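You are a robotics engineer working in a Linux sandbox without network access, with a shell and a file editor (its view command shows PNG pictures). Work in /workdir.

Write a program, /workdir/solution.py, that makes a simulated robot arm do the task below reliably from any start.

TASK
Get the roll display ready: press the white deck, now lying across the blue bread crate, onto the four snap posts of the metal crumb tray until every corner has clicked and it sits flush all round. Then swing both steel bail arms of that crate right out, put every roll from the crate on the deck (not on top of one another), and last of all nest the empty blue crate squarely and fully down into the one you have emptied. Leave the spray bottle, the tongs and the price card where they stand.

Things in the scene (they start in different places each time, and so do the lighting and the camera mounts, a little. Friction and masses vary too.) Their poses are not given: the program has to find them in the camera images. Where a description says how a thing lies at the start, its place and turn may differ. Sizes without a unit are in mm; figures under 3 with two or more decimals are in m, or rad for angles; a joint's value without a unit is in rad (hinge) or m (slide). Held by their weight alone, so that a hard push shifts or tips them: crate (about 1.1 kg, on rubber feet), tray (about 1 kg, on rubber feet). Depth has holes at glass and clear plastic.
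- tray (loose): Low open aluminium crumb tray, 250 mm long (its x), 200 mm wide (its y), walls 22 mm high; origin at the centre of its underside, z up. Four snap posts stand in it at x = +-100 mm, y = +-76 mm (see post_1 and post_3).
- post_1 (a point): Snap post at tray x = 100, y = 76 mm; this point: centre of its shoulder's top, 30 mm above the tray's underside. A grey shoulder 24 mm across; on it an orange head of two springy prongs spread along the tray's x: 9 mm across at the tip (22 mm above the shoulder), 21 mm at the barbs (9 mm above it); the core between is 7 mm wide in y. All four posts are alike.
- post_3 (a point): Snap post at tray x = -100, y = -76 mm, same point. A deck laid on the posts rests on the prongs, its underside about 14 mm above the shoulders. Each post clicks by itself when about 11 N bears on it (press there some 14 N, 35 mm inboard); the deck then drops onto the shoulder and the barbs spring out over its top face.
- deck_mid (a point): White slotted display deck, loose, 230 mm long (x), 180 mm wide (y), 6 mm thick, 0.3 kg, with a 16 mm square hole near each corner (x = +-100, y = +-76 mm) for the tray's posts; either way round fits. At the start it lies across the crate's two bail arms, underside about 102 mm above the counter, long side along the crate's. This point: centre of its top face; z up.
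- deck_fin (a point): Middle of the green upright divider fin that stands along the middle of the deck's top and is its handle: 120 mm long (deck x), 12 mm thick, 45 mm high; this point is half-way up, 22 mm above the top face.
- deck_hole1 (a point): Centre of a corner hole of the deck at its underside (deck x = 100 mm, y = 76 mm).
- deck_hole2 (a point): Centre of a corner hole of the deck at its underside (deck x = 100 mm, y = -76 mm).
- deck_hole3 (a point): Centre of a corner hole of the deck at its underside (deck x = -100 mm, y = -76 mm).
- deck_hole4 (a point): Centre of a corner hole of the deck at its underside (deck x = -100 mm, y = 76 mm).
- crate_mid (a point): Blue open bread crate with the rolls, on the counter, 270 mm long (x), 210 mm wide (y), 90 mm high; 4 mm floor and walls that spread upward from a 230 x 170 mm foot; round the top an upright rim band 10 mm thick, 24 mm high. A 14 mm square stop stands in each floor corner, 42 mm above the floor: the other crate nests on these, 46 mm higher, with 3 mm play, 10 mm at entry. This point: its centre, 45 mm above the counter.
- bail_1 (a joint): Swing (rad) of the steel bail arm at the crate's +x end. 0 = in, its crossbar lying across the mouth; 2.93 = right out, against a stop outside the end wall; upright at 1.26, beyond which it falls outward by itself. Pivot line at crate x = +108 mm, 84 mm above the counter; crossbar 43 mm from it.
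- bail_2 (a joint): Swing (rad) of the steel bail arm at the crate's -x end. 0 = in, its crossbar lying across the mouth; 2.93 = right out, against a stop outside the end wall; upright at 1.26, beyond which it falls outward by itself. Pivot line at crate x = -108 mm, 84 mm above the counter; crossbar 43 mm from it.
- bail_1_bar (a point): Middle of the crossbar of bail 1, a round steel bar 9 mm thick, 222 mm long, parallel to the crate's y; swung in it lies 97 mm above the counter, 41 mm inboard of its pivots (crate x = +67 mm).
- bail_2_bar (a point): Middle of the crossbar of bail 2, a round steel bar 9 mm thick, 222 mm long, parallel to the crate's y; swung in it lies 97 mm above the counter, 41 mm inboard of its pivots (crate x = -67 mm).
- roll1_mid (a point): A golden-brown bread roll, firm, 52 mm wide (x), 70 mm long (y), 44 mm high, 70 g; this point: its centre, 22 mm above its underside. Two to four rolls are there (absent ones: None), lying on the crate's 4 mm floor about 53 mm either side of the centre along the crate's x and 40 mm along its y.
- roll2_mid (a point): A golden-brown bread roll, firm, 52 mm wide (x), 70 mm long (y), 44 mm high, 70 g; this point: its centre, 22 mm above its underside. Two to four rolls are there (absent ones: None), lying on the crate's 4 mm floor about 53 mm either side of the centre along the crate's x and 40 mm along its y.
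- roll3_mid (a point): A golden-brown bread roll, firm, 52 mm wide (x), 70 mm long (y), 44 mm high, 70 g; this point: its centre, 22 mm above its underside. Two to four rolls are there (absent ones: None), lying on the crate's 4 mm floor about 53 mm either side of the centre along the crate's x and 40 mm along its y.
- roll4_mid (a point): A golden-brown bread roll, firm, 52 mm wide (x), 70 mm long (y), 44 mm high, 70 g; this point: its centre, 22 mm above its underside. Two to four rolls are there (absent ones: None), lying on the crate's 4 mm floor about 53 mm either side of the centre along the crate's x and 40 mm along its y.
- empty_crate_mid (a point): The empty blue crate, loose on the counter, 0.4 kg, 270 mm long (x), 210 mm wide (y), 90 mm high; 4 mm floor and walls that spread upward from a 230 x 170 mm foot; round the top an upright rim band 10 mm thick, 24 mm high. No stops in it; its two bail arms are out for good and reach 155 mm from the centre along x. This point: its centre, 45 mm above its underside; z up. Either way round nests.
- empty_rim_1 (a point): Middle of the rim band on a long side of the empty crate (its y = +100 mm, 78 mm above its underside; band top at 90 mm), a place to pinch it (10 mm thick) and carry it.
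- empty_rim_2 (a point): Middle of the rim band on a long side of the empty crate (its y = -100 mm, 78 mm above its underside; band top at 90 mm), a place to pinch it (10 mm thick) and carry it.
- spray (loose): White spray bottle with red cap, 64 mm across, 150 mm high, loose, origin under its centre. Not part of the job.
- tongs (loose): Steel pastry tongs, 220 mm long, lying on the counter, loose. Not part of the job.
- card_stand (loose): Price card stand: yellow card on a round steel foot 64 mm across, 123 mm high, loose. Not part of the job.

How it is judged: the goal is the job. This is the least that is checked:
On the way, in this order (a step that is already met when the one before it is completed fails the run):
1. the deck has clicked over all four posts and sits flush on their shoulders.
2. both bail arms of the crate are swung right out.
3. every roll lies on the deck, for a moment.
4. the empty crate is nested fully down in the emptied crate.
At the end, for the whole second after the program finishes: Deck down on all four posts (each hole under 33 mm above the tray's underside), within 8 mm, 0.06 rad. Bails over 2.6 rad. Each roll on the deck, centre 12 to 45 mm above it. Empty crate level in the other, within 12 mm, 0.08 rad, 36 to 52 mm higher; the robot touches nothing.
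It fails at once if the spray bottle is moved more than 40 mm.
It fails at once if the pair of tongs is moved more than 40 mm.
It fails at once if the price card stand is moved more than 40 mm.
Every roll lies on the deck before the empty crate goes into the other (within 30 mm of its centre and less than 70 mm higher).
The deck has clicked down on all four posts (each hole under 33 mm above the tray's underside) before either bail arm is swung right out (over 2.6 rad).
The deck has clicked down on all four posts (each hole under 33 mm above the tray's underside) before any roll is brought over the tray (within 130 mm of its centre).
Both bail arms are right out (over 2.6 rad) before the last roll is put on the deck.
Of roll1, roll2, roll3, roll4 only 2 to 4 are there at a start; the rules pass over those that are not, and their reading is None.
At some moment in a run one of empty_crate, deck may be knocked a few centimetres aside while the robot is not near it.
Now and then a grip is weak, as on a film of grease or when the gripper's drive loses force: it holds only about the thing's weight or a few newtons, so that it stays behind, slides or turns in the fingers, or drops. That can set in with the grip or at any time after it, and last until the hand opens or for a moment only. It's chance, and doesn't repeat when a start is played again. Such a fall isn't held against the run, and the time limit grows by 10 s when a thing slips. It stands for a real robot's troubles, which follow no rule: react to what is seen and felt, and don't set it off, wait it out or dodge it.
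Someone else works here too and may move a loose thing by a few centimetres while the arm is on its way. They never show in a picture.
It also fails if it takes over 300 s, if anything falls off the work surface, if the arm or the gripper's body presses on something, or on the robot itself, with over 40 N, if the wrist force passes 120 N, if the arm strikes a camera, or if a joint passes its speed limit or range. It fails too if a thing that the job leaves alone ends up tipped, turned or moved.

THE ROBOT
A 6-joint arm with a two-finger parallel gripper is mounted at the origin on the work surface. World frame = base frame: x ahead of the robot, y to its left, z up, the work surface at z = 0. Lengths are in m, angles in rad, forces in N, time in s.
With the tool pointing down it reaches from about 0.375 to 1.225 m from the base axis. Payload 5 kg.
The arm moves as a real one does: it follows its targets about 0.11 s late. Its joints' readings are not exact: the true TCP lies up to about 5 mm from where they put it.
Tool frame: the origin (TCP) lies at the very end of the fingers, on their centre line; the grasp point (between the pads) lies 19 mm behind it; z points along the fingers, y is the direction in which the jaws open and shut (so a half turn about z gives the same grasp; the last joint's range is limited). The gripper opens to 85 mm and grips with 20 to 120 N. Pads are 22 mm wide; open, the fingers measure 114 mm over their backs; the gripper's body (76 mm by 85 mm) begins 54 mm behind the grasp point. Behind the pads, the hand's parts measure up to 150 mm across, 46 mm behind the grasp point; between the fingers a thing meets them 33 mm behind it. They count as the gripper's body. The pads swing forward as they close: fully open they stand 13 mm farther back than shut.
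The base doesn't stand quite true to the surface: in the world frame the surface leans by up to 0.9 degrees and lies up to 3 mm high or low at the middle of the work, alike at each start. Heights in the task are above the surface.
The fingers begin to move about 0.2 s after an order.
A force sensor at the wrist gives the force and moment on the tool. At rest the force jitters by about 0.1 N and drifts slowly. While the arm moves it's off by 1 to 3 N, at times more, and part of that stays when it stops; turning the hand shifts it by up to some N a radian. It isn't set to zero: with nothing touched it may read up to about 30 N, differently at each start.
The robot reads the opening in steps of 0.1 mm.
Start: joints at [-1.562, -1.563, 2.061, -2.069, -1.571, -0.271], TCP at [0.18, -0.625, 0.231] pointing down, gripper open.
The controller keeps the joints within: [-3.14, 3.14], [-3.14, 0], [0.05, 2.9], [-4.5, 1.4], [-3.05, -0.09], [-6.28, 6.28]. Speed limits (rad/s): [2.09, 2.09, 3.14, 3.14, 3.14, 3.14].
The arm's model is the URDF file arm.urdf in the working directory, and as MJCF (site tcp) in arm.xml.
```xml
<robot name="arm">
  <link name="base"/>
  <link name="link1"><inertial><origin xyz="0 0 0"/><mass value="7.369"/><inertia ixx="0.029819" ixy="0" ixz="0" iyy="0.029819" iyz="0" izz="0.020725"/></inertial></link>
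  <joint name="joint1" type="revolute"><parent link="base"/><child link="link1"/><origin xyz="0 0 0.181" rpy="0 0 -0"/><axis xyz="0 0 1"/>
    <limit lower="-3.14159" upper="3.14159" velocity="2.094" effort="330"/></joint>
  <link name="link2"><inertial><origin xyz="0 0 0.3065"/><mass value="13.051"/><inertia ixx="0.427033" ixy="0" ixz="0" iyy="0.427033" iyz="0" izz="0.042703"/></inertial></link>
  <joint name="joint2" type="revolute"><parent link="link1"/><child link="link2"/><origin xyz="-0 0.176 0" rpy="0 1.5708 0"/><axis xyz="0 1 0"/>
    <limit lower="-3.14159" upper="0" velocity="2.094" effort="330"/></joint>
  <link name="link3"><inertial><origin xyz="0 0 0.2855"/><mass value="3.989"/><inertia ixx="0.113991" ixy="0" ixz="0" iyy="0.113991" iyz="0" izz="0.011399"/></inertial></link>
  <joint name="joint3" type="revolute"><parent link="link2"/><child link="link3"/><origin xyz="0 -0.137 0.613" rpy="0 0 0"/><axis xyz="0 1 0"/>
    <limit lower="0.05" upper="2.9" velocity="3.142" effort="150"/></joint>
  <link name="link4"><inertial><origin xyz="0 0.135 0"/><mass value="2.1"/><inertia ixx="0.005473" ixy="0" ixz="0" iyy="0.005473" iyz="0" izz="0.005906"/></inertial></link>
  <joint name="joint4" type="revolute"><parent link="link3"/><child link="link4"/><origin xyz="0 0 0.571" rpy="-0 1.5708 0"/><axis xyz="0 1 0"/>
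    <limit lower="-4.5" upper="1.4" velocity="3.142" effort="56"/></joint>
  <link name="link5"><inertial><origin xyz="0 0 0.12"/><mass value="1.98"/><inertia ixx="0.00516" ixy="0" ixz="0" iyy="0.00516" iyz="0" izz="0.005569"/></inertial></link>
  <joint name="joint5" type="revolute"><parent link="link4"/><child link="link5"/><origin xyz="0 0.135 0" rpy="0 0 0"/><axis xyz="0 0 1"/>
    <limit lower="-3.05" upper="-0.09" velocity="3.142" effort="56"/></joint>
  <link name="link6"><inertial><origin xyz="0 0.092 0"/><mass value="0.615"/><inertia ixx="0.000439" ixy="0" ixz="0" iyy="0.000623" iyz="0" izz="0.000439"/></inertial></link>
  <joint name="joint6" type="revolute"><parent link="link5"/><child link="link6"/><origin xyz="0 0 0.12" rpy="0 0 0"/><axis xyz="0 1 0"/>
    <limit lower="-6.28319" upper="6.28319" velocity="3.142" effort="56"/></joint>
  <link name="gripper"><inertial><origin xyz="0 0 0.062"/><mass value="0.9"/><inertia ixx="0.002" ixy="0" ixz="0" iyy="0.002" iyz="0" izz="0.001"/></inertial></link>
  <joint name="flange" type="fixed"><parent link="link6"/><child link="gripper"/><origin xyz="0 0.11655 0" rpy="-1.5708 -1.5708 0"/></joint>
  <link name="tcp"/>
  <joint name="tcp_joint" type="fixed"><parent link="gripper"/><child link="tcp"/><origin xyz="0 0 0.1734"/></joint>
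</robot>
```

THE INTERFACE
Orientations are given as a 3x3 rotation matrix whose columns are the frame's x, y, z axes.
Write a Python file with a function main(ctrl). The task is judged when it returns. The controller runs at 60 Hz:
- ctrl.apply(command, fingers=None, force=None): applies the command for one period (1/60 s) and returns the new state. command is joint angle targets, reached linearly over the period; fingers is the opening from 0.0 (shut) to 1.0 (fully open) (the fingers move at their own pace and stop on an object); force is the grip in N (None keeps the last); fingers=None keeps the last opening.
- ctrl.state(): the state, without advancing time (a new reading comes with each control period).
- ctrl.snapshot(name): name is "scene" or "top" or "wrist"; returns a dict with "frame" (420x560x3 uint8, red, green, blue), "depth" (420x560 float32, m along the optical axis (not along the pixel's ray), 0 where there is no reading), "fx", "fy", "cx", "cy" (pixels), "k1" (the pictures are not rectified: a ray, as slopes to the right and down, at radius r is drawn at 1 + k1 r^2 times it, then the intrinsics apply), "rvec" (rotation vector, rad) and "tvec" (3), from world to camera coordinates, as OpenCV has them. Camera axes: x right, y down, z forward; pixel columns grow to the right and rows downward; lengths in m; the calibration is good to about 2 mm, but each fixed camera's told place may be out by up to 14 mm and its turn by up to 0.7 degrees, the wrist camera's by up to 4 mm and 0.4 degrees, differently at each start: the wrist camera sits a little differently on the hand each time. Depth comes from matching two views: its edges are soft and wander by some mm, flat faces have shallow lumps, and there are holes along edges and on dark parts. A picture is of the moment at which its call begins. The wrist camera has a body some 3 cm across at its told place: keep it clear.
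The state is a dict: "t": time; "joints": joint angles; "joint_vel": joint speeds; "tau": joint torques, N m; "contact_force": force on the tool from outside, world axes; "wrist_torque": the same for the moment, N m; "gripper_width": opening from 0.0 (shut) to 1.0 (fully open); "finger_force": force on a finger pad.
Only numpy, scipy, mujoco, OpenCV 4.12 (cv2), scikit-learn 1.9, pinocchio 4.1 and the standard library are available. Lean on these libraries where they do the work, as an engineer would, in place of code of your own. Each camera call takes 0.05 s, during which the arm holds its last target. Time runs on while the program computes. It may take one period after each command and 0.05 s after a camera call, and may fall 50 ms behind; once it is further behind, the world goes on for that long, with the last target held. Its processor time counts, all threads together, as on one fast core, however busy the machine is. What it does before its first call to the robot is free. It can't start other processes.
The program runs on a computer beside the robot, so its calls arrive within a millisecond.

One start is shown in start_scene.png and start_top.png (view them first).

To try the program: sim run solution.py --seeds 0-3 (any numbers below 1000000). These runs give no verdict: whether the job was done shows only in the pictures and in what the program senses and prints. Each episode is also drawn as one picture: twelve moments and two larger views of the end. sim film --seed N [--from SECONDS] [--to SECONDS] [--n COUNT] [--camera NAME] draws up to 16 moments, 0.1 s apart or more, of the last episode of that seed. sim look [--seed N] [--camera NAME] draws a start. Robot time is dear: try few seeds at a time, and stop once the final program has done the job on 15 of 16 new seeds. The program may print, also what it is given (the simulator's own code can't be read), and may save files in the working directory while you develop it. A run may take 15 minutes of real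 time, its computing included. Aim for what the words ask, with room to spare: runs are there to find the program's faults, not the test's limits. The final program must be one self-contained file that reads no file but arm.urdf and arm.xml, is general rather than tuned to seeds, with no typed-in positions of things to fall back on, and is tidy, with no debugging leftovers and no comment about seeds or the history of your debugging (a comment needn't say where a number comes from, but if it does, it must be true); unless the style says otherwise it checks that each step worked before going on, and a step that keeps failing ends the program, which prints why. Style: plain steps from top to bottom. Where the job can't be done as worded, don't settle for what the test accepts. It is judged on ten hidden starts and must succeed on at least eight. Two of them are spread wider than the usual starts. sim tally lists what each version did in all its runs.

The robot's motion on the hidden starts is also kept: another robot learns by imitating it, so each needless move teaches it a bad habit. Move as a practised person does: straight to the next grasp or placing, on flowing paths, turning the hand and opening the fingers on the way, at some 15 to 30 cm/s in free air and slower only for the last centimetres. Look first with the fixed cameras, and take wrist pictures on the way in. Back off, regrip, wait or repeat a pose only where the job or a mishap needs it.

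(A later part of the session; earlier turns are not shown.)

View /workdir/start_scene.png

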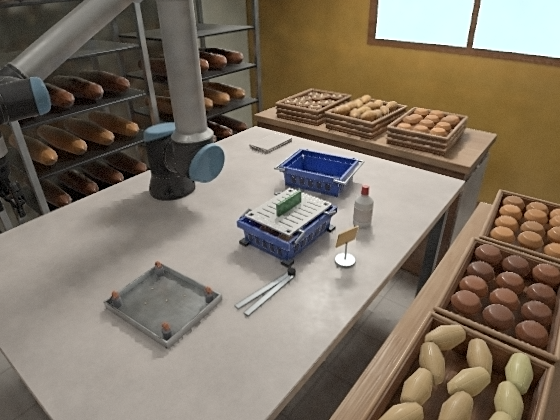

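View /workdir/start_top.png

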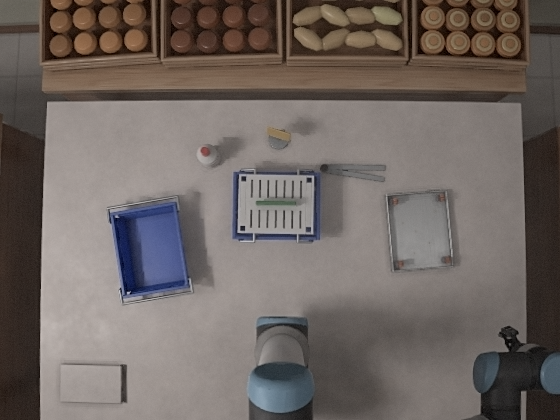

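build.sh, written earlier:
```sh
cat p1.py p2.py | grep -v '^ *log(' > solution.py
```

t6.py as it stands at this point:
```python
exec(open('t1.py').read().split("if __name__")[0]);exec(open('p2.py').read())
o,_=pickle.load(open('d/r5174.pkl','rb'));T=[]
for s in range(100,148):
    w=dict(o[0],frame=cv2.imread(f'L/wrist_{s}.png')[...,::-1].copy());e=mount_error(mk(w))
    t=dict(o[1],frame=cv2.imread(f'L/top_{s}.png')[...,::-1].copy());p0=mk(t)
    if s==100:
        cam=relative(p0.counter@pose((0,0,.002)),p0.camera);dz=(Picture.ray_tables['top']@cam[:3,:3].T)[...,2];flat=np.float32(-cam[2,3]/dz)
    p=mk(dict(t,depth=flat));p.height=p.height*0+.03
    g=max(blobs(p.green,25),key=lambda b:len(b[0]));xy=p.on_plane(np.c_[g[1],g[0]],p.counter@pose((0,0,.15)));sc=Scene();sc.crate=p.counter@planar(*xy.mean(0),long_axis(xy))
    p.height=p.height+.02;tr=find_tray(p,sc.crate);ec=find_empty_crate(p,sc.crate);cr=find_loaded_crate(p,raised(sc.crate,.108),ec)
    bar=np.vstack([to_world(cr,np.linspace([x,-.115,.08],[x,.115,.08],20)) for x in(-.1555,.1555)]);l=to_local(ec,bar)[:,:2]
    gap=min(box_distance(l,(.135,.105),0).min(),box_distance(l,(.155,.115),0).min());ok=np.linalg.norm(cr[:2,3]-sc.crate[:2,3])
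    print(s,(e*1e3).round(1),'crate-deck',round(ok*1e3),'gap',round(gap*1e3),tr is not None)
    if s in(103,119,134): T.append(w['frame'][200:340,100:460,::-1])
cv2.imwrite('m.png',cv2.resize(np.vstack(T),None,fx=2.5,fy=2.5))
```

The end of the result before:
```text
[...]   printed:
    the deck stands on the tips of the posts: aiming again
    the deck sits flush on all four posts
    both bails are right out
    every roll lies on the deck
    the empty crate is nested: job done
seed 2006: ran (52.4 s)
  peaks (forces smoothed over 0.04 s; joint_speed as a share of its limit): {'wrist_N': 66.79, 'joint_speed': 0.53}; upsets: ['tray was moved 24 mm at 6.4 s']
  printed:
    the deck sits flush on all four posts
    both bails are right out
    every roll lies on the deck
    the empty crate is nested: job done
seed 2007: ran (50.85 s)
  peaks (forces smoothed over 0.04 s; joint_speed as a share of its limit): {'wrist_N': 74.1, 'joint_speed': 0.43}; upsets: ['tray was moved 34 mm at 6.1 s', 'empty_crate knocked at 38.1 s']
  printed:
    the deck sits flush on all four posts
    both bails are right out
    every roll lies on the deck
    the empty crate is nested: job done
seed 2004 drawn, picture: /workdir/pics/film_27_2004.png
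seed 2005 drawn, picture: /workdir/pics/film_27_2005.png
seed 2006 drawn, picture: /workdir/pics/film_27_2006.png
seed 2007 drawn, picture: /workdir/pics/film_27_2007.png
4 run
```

```bash
cd /workdir; cat > ends.py <<'E'
import cv2,numpy as np,glob,sys
T=[]
for s in range(int(sys.argv[1]),int(sys.argv[2])+1):
    im=cv2.imread(sorted(glob.glob(f'pics/film_*_{s}.png'),key=lambda f:int(f.split('_')[1]))[-1])
    a=cv2.resize(im[675+100:675+380,600+70:600+530],None,fx=1.3,fy=1.3,interpolation=cv2.INTER_CUBIC);b=cv2.resize(im[450+50:450+200,900+60:900+230],(364,364),interpolation=cv2.INTER_CUBIC)
    t=np.hstack([a,b]);cv2.putText(t,str(s),(5,25),0,.8,(0,255,255),2);T.append(t)
cv2.imwrite('m.png',np.vstack([np.hstack(T[i:i+2]) for i in range(0,len(T),2)]))
E
python ends.py 2000 2007; sim film --seed 2002 --from 11 --to 20 --n 16
```

View /workdir/m.png

```text
picture: /workdir/pics/part_1_2002.png
```

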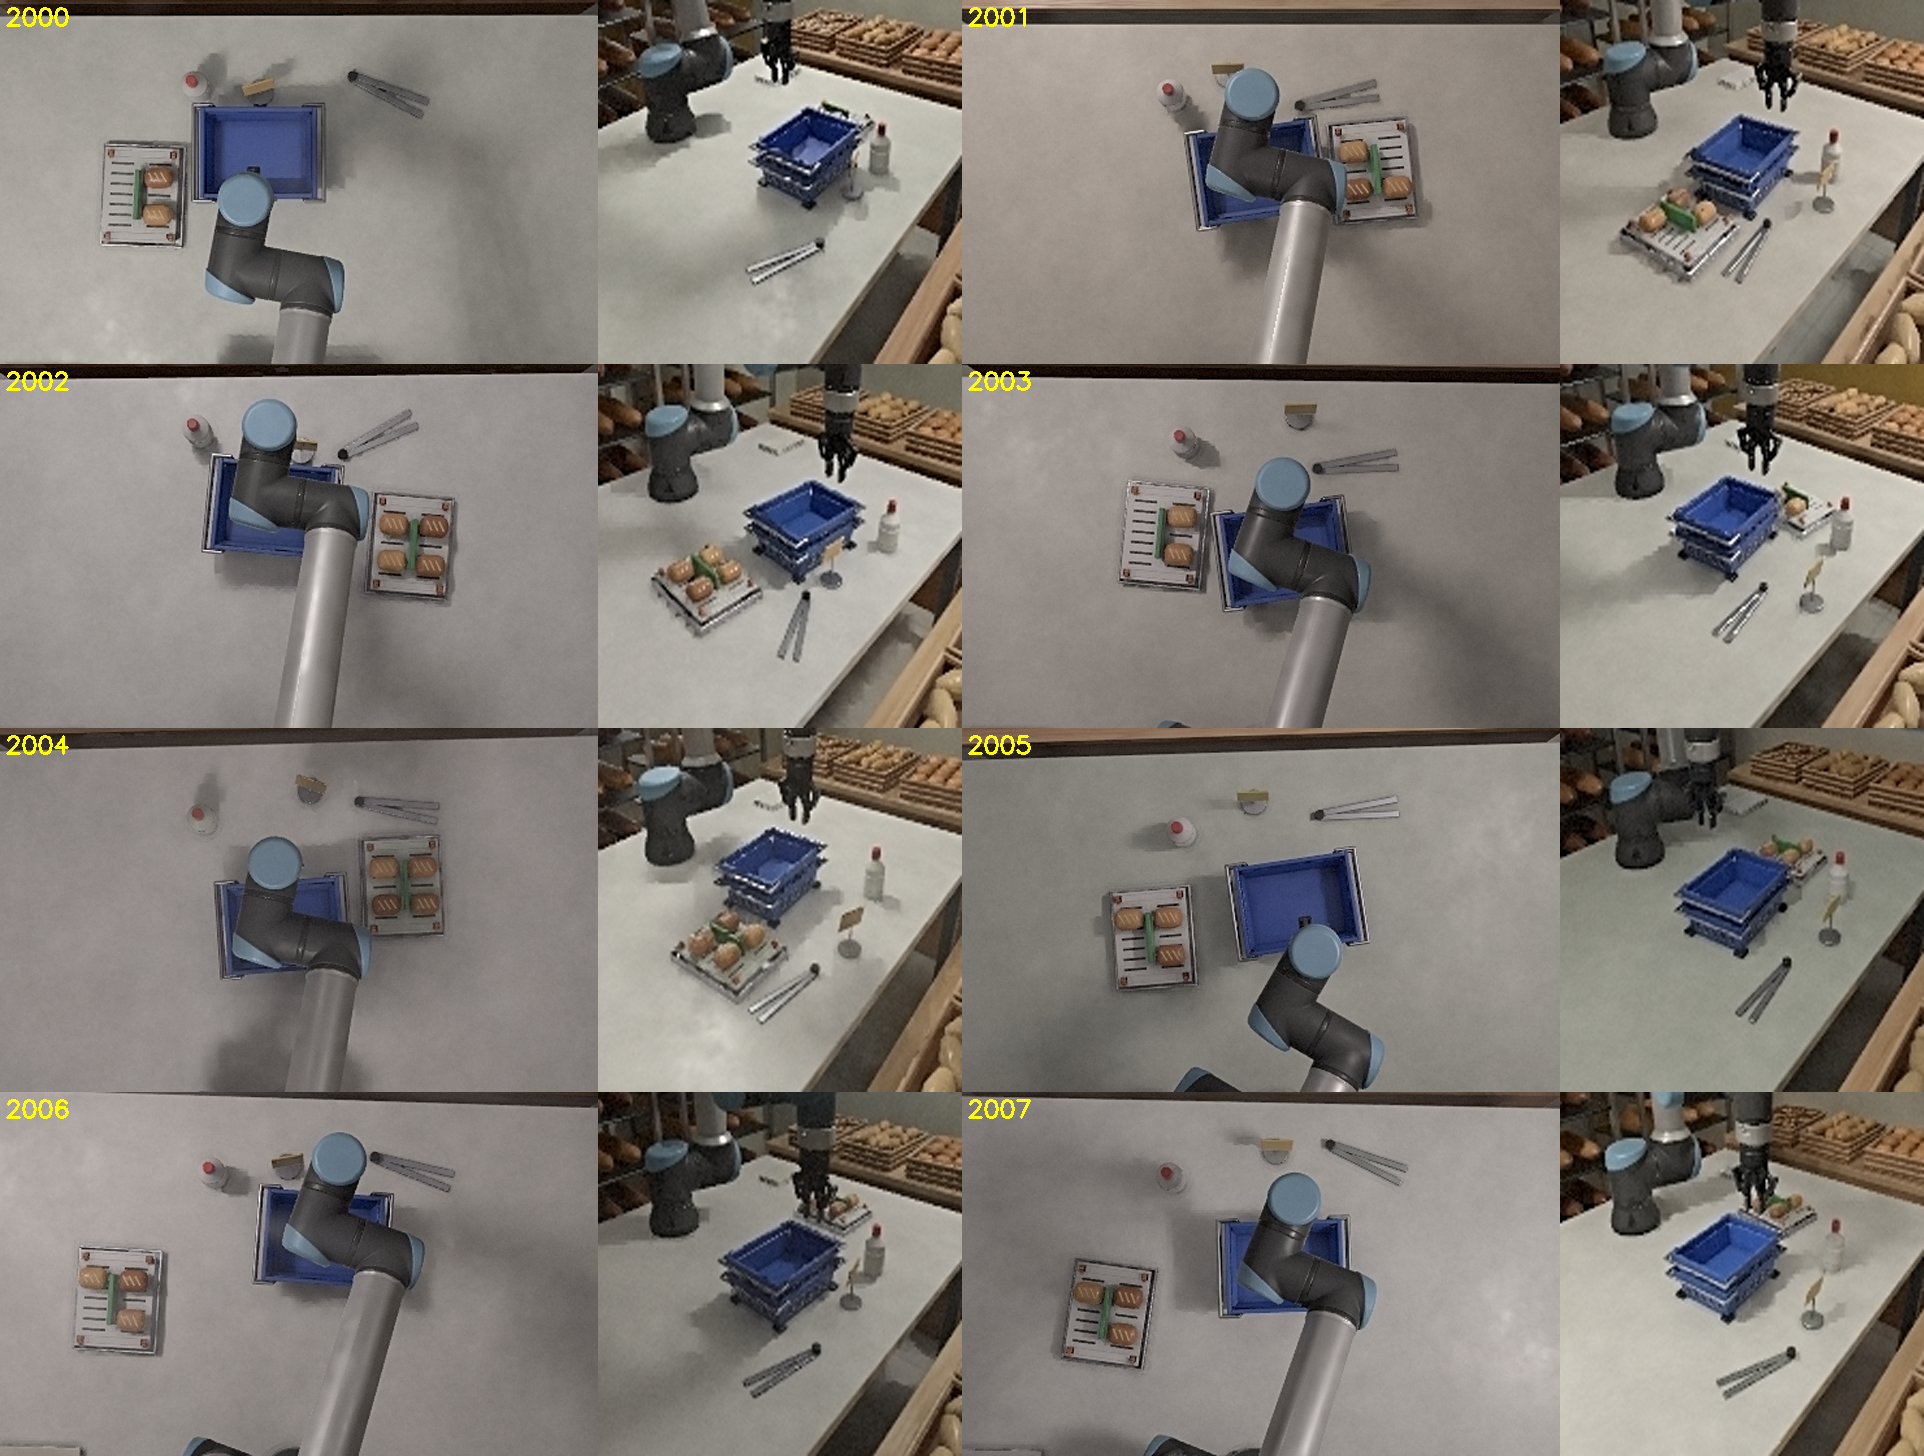

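```bash
cd /workdir; sim run solution.py --seeds 2008-2011 | grep -v drawn;  sim run solution.py --seeds 2012-2015 | grep -v drawn; python ends.py 2008 2015
for s in $(seq 2000 2015); do f=$(sim look --seed $s --camera top | sed 's/picture: //'); mv $f L/top_$s.png; done
python - <<'E'
import cv2,numpy as np,glob
T=[]
for s in range(2000,2016):
    e=cv2.resize(cv2.imread(glob.glob(f'pics/film_*_{s}.png')[0])[675:1125,600:1200],(560,420),interpolation=cv2.INTER_AREA);a=cv2.imread(f'L/top_{s}.png')
    g=lambda x:cv2.cvtColor(x,cv2.COLOR_BGR2GRAY).astype('f4')[100:200,170:410]
    A,E=g(a),g(e);E*=np.median(A)/np.median(E)
    T.append(cv2.resize(np.clip(np.dstack([A,A,E])*1.3,0,255).astype('u1'),None,fx=1.9,fy=1.9,interpolation=cv2.INTER_CUBIC))
cv2.imwrite('m2.png',np.vstack([np.hstack(T[i:i+4]) for i in range(0,16,4)]))
E
```

View /workdir/m.png

View /workdir/m2.png

```text
seed 2008: ran (50.52 s)
  peaks (forces smoothed over 0.04 s; joint_speed as a share of its limit): {'wrist_N': 73.87, 'joint_speed': 0.55}; upsets: ['empty_crate knocked at 11.4 s']
  printed:
    the deck sits flush on all four posts
    both bails are right out
    the grip on a roll failed: looking where it lies
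    every roll lies on the deck
    the empty crate is nested: job done
seed 2009: ran (49.07 s)
  peaks (forces smoothed over 0.04 s; joint_speed as a share of its limit): {'wrist_N': 72.77, 'joint_speed': 0.61}; upsets: ['tray was moved 31 mm at 1.6 s']
  printed:
    the deck sits flush on all four posts
    both bails are right out
    every roll lies on the deck
    the empty crate is nested: job done
seed 2010: ran (53.9 s)
  peaks (forces smoothed over 0.04 s; joint_speed as a share of its limit): {'wrist_N': 71.22, 'joint_speed': 0.63}; upsets: ['empty_crate knocked at 29.3 s']
  printed:
    the deck stands on the tips of the posts: aiming again
    the deck sits flush on all four posts
    both bails are right out
    every roll lies on the deck
    the empty crate is nested: job done
seed 2011: ran (45.55 s)
  peaks (forces smoothed over 0.04 s; joint_speed as a share of its limit): {'wrist_N': 68.28, 'joint_speed': 0.49}; upsets: ['tray was moved 30 mm at 6.3 s']
  printed:
    the deck stands on the tips of the posts: aiming again
    the deck sits flush on all four posts
    both bails are right out
    every roll lies on the deck
    the empty crate is nested: job done
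4 run
seed 2012: ran (48.75 s)
  peaks (forces smoothed over 0.04 s; joint_speed as a share of its limit): {'wrist_N': 68.98, 'joint_speed': 0.53}
  printed:
    the deck sits flush on all four posts
    both bails are right out
    every roll lies on the deck
    the empty crate is nested: job done
seed 2013: ran (47.78 s)
  peaks (forces smoothed over 0.04 s; joint_speed as a share of its limit): {'wrist_N': 74.69, 'joint_speed': 0.62}; upsets: ['tray was moved 24 mm at 1.7 s', 'deck knocked at 42.0 s']
  printed:
    the deck sits flush on all four posts
    both bails are right out
    every roll lies on the deck
    the empty crate is nested: job done
seed 2014: ran (49.13 s)
  peaks (forces smoothed over 0.04 s; joint_speed as a share of its limit): {'wrist_N': 67.26, 'joint_speed': 0.63}; upsets: ['tray was moved 28 mm at 5.9 s']
  printed:
    the deck sits flush on all four posts
    both bails are right out
    every roll lies on the deck
    the empty crate is nested: job done
seed 2015: ran (106.05 s)
  peaks (forces smoothed over 0.04 s; joint_speed as a share of its limit): {'wrist_N': 68.91, 'joint_speed': 0.61}; upsets: ['tray was moved 31 mm at 5.9 s']
  printed:
    the deck sits flush on all four posts
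    both bails are right out
    a roll is missing from the deck: looking for it
    a roll is missing from the deck: looking for it
    a roll is missing from the deck: looking for it
    a roll is missing from the deck: looking for it
    a roll is missing from the deck: looking for it
    a roll is missing from the deck: looking for it
    a roll is missing from the deck: looking for it
    a roll is missing from the deck: looking for it
    a roll is missing from the deck: looking for it
    a roll is missing from the deck: looking for it
    a roll is missing from the deck: looking for it
    stopped: not every roll could be brought onto the deck
4 run
```

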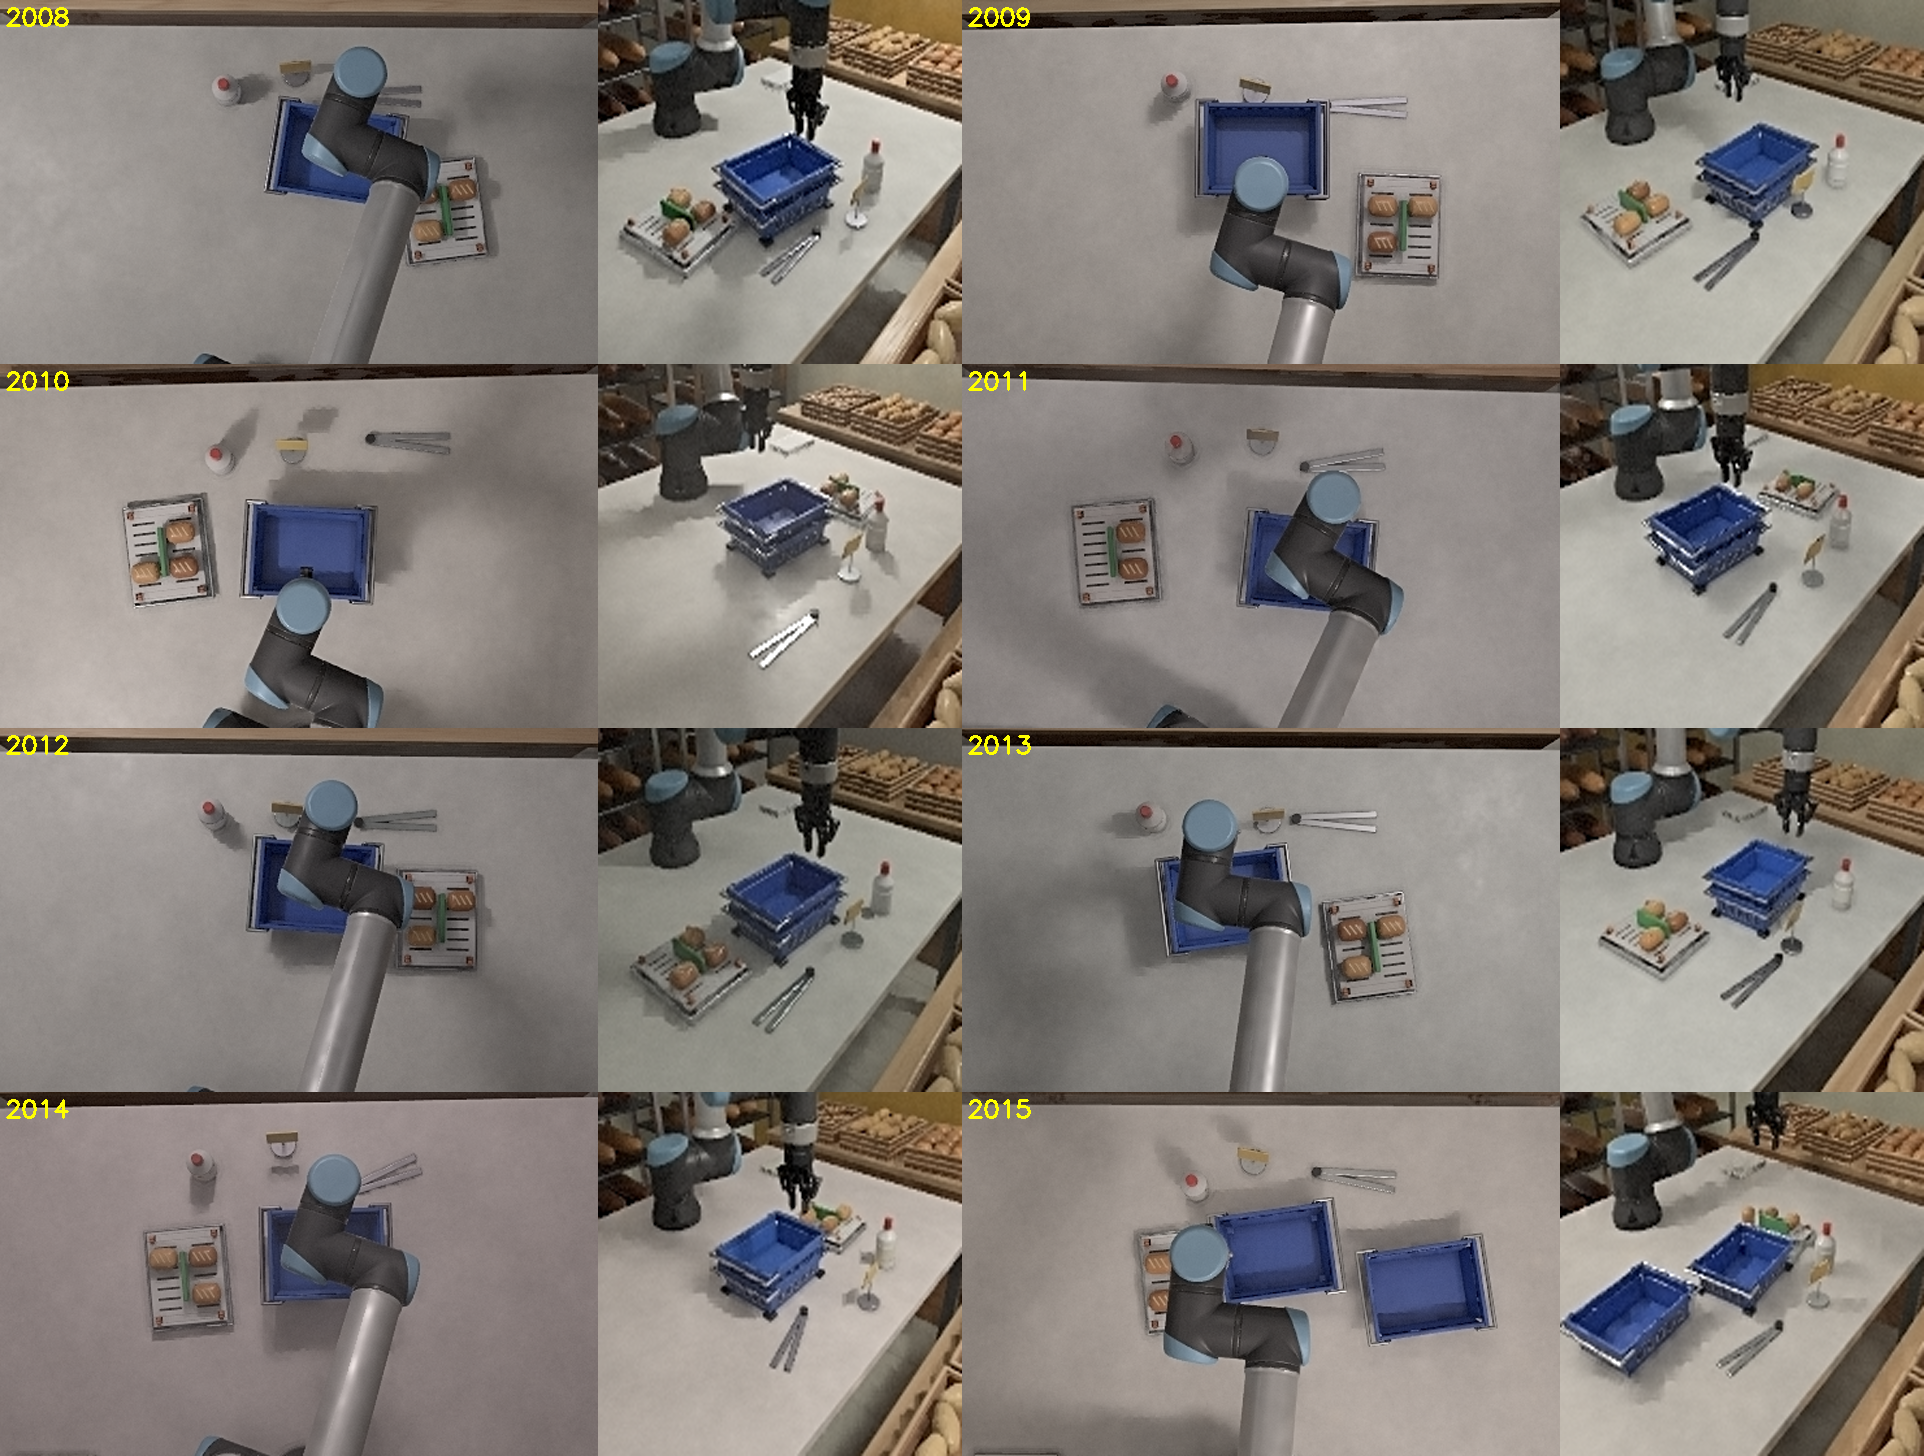

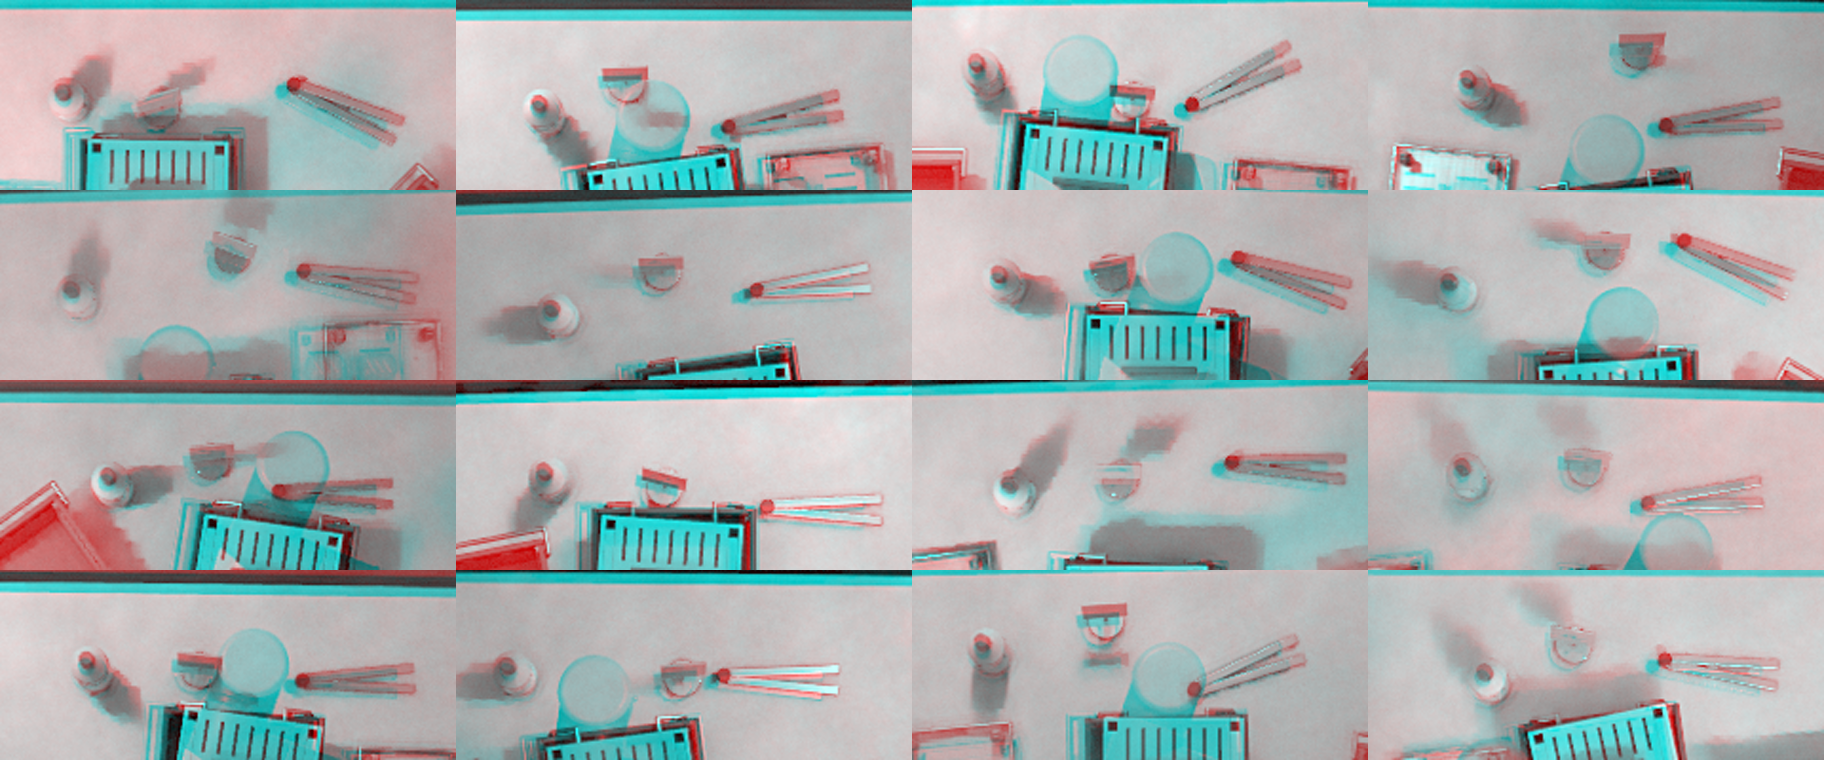

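```bash
cd /workdir; sim film --seed 2015 --from 21 --to 48 --n 16 --camera wrist; sim film --seed 2010 --from 5.8 --to 11.5 --n 12 --camera wrist; sim film --seed 2008 --from 18 --to 36 --n 16 --camera wrist; sim tally solution.py
```

```text
picture: /workdir/pics/part_2_2015.png
picture: /workdir/pics/part_3_2010.png
picture: /workdir/pics/part_4_2008.png
version 1, ex0.py: 1 runs, on seeds 0; peak wrist force 1 N, highest fall 0 mm, largest shift of a thing to be left alone 0 mm
version 2, ex1.py: 1 runs, on seeds 5; peak wrist force 4 N, highest fall 3 mm, largest shift of a thing to be left alone 0 mm
version 3, dev.py: 1 runs, on seeds 5; peak wrist force 74 N, highest fall 0 mm, largest shift of a thing to be left alone 0 mm
version 4, dev.py: 4 runs, on seeds 0-3; peak wrist force 70 N, highest fall 24 mm, largest shift of a thing to be left alone 0 mm
version 5, dev.py: 3 runs, on seeds 0-2; peak wrist force 73 N, highest fall 5 mm, largest shift of a thing to be left alone 0 mm
version 6, dev.py: 1 runs, on seeds 6; peak wrist force 0 N, highest fall 0 mm, largest shift of a thing to be left alone 0 mm
version 7, dev.py: 2 runs, on seeds 6,105; peak wrist force 77 N, highest fall 42 mm, largest shift of a thing to be left alone 0 mm
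version 8, dev.py: 1 runs, on seeds 118; peak wrist force 67 N, highest fall 15 mm, largest shift of a thing to be left alone 0 mm
version 9, dev.py: 1 runs, on seeds 137; peak wrist force 80 N, highest fall 50 mm, largest shift of a thing to be left alone 0 mm
version 10, dev.py: 4 runs, on seeds 116,125,138,142; peak wrist force 71 N, highest fall 1 mm, largest shift of a thing to be left alone 0 mm
version 11, solution.py as it stands: 16 runs, on seeds 2000-2015; peak wrist force 75 N, highest fall 4 mm, largest shift of a thing to be left alone 0 mm
```

View /workdir/pics/part_2_2015.png

View /workdir/pics/part_3_2010.png

View /workdir/pics/part_4_2008.png

View /workdir/pics/film_35_2015.png

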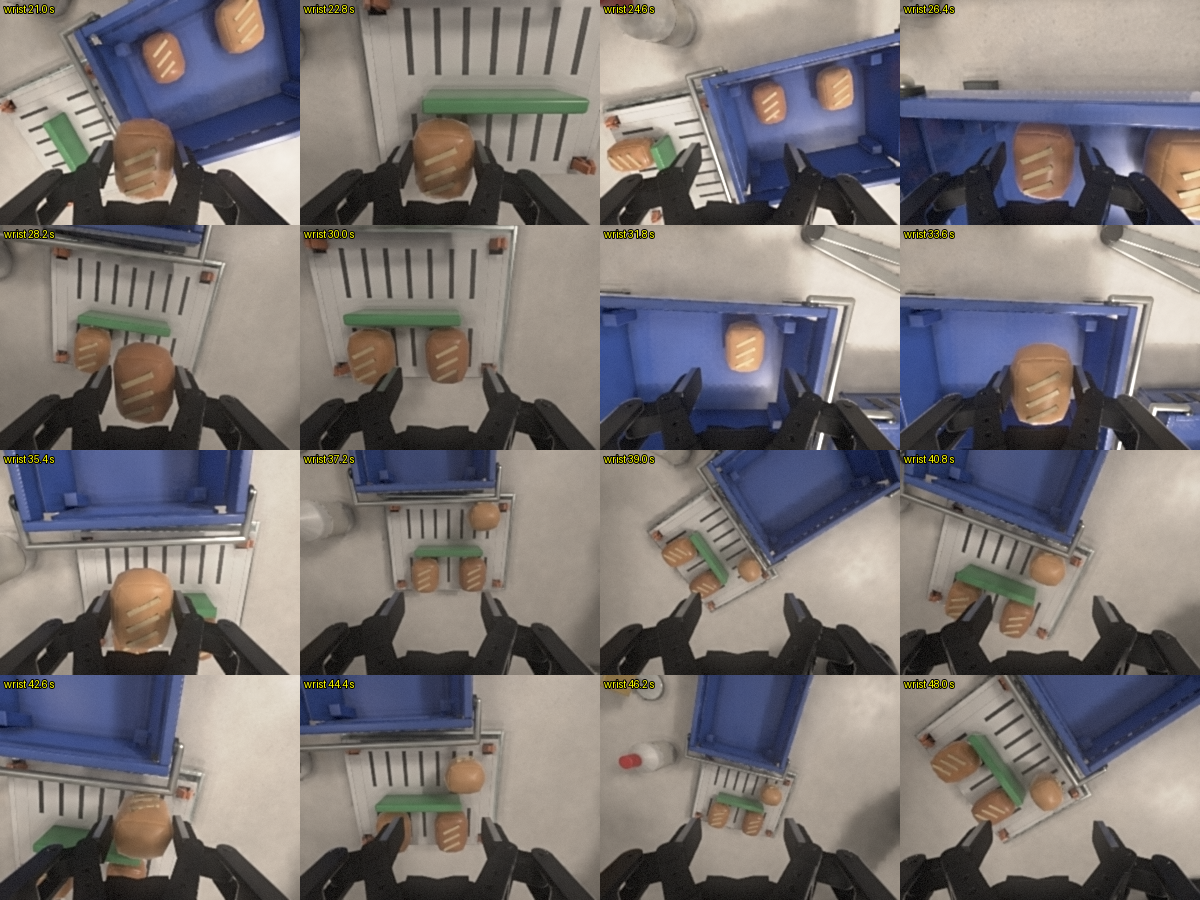

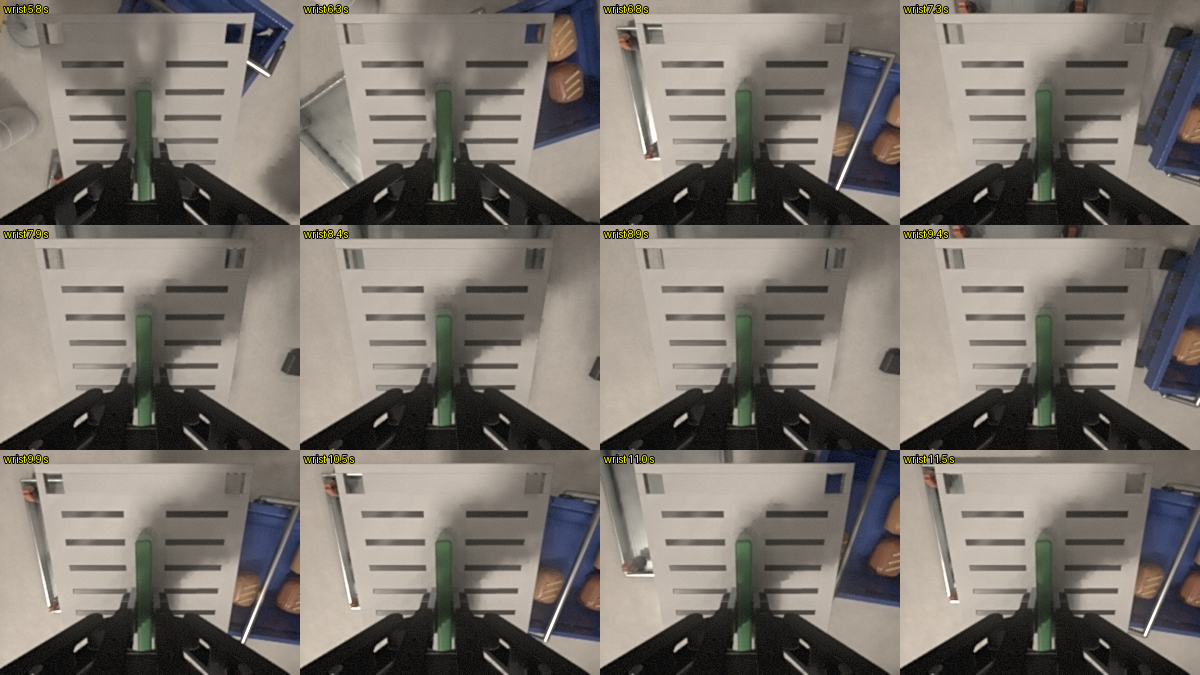

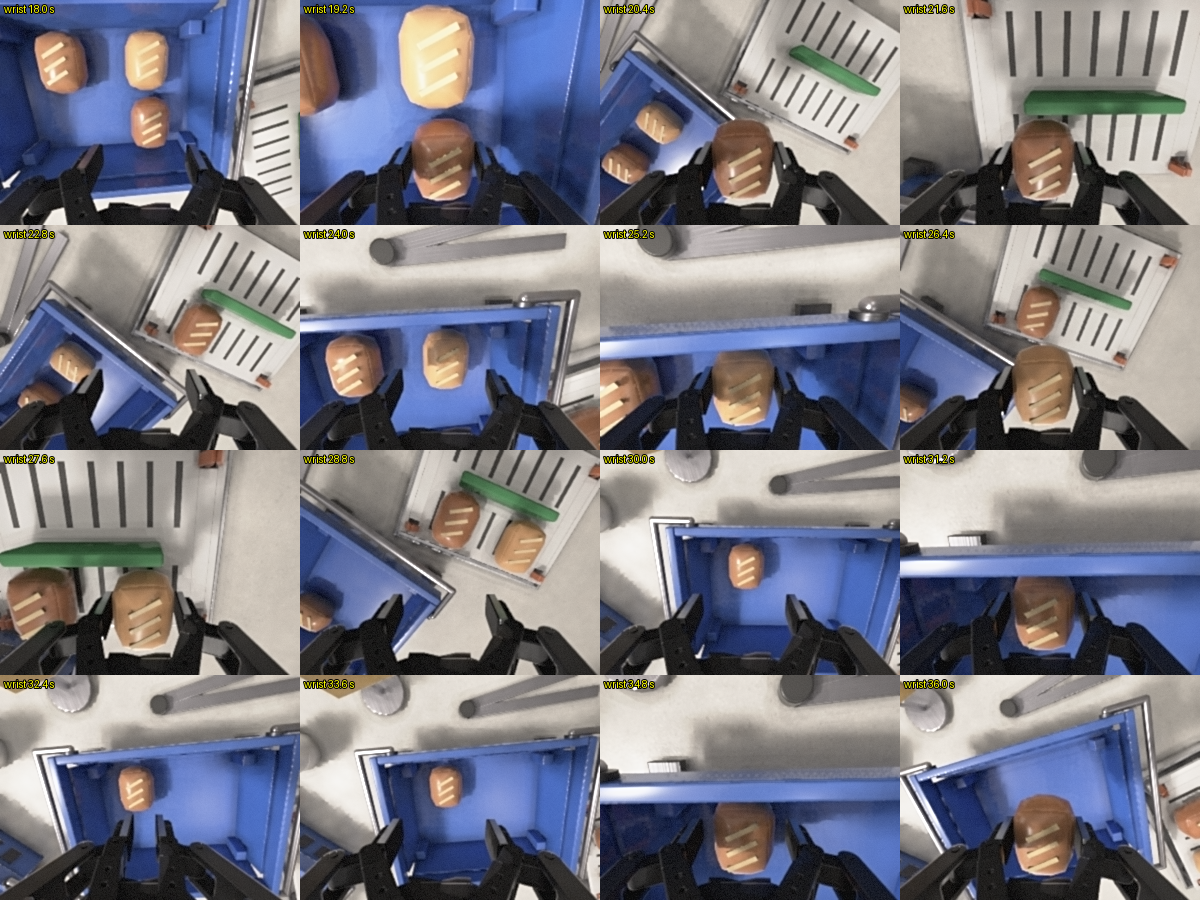

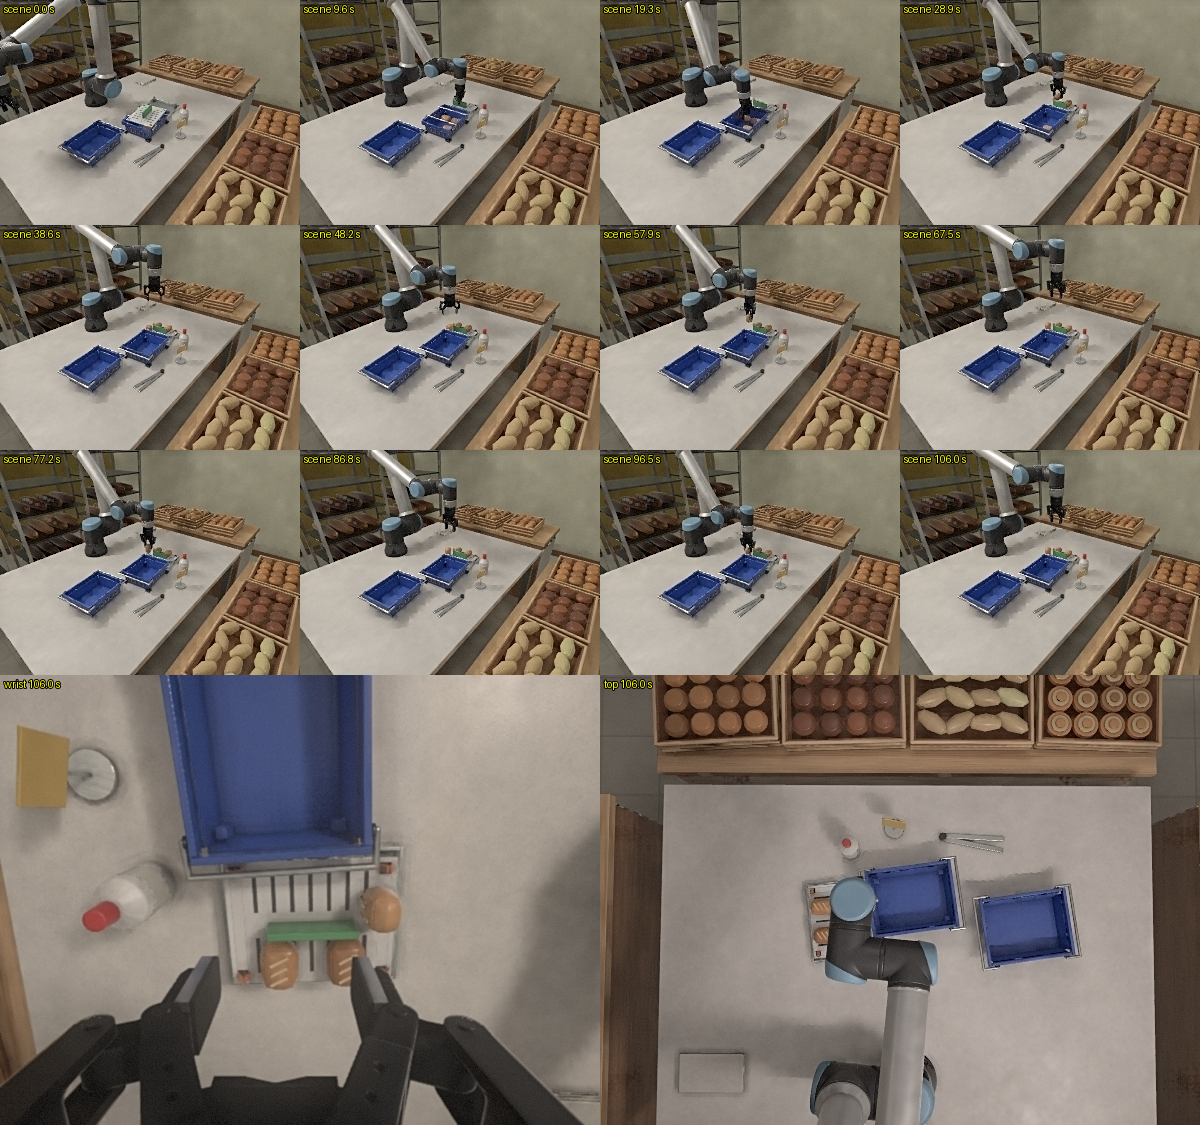

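```bash
cd /workdir; sim film --seed 2015 --from 35.2 --to 36.7 --n 12 --camera wrist; grep -n -i 'seed\|debug\|pickle\|open(' solution.py; python - <<'E'
import ast
t=ast.parse(open('solution.py').read());used={n.id for n in ast.walk(t) if isinstance(n,ast.Name) and isinstance(n.ctx,ast.Load)}
print([n.name for n in t.body if isinstance(n,ast.FunctionDef) and n.name not in used],[x.id for n in t.body if isinstance(n,ast.Assign) for x in ast.walk(n.targets[0]) if isinstance(x,ast.Name) and x.id not in used])
E
```

View /workdir/pics/part_5_2015.png

```text
picture: /workdir/pics/part_5_2015.png
['main'] []
```

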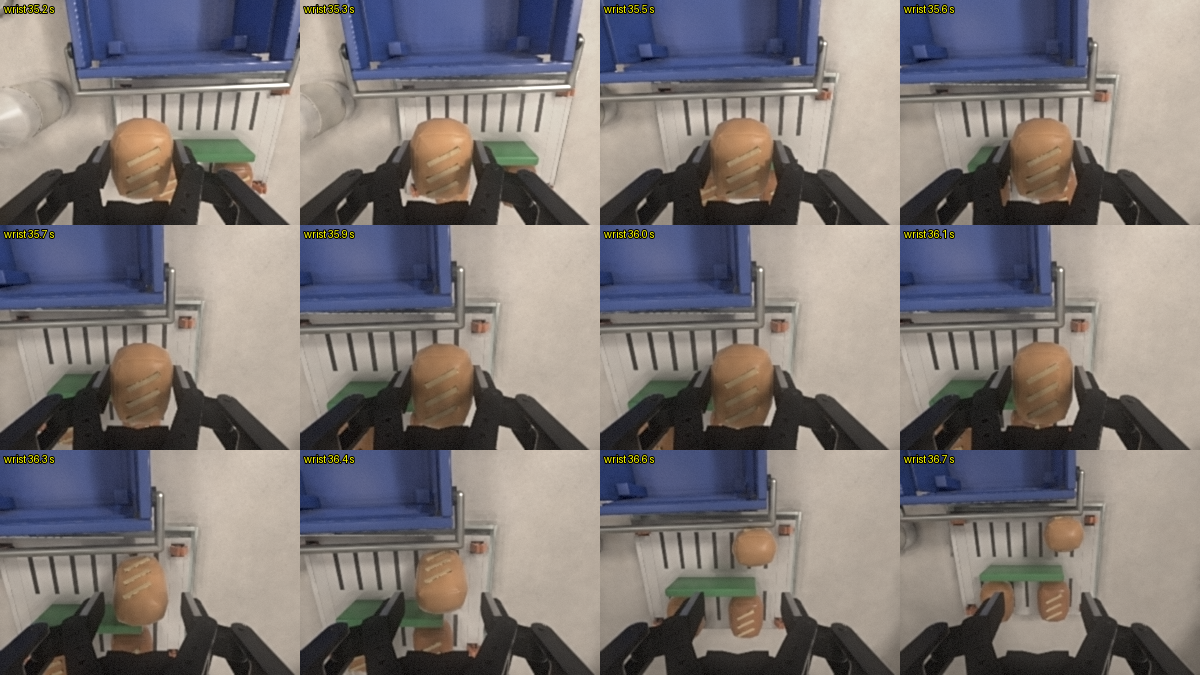

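```bash
cd /workdir; rm -rf d L __pycache__ a2.py an.py base.py build.sh dev.py ed.py ends.py ex0.py ex1.py mont.py p1.py p2.py plot.py rec.py t[1-8].py m.png m2.png pl.png pl1.png; ls; sim tally solution.py | tail -1
```

```text
arm.urdf
arm.xml
pics
solution.py
start_scene.png
start_top.png
version 11, solution.py as it stands: 16 runs, on seeds 2000-2015; peak wrist force 75 N, highest fall 4 mm, largest shift of a thing to be left alone 0 mm
```

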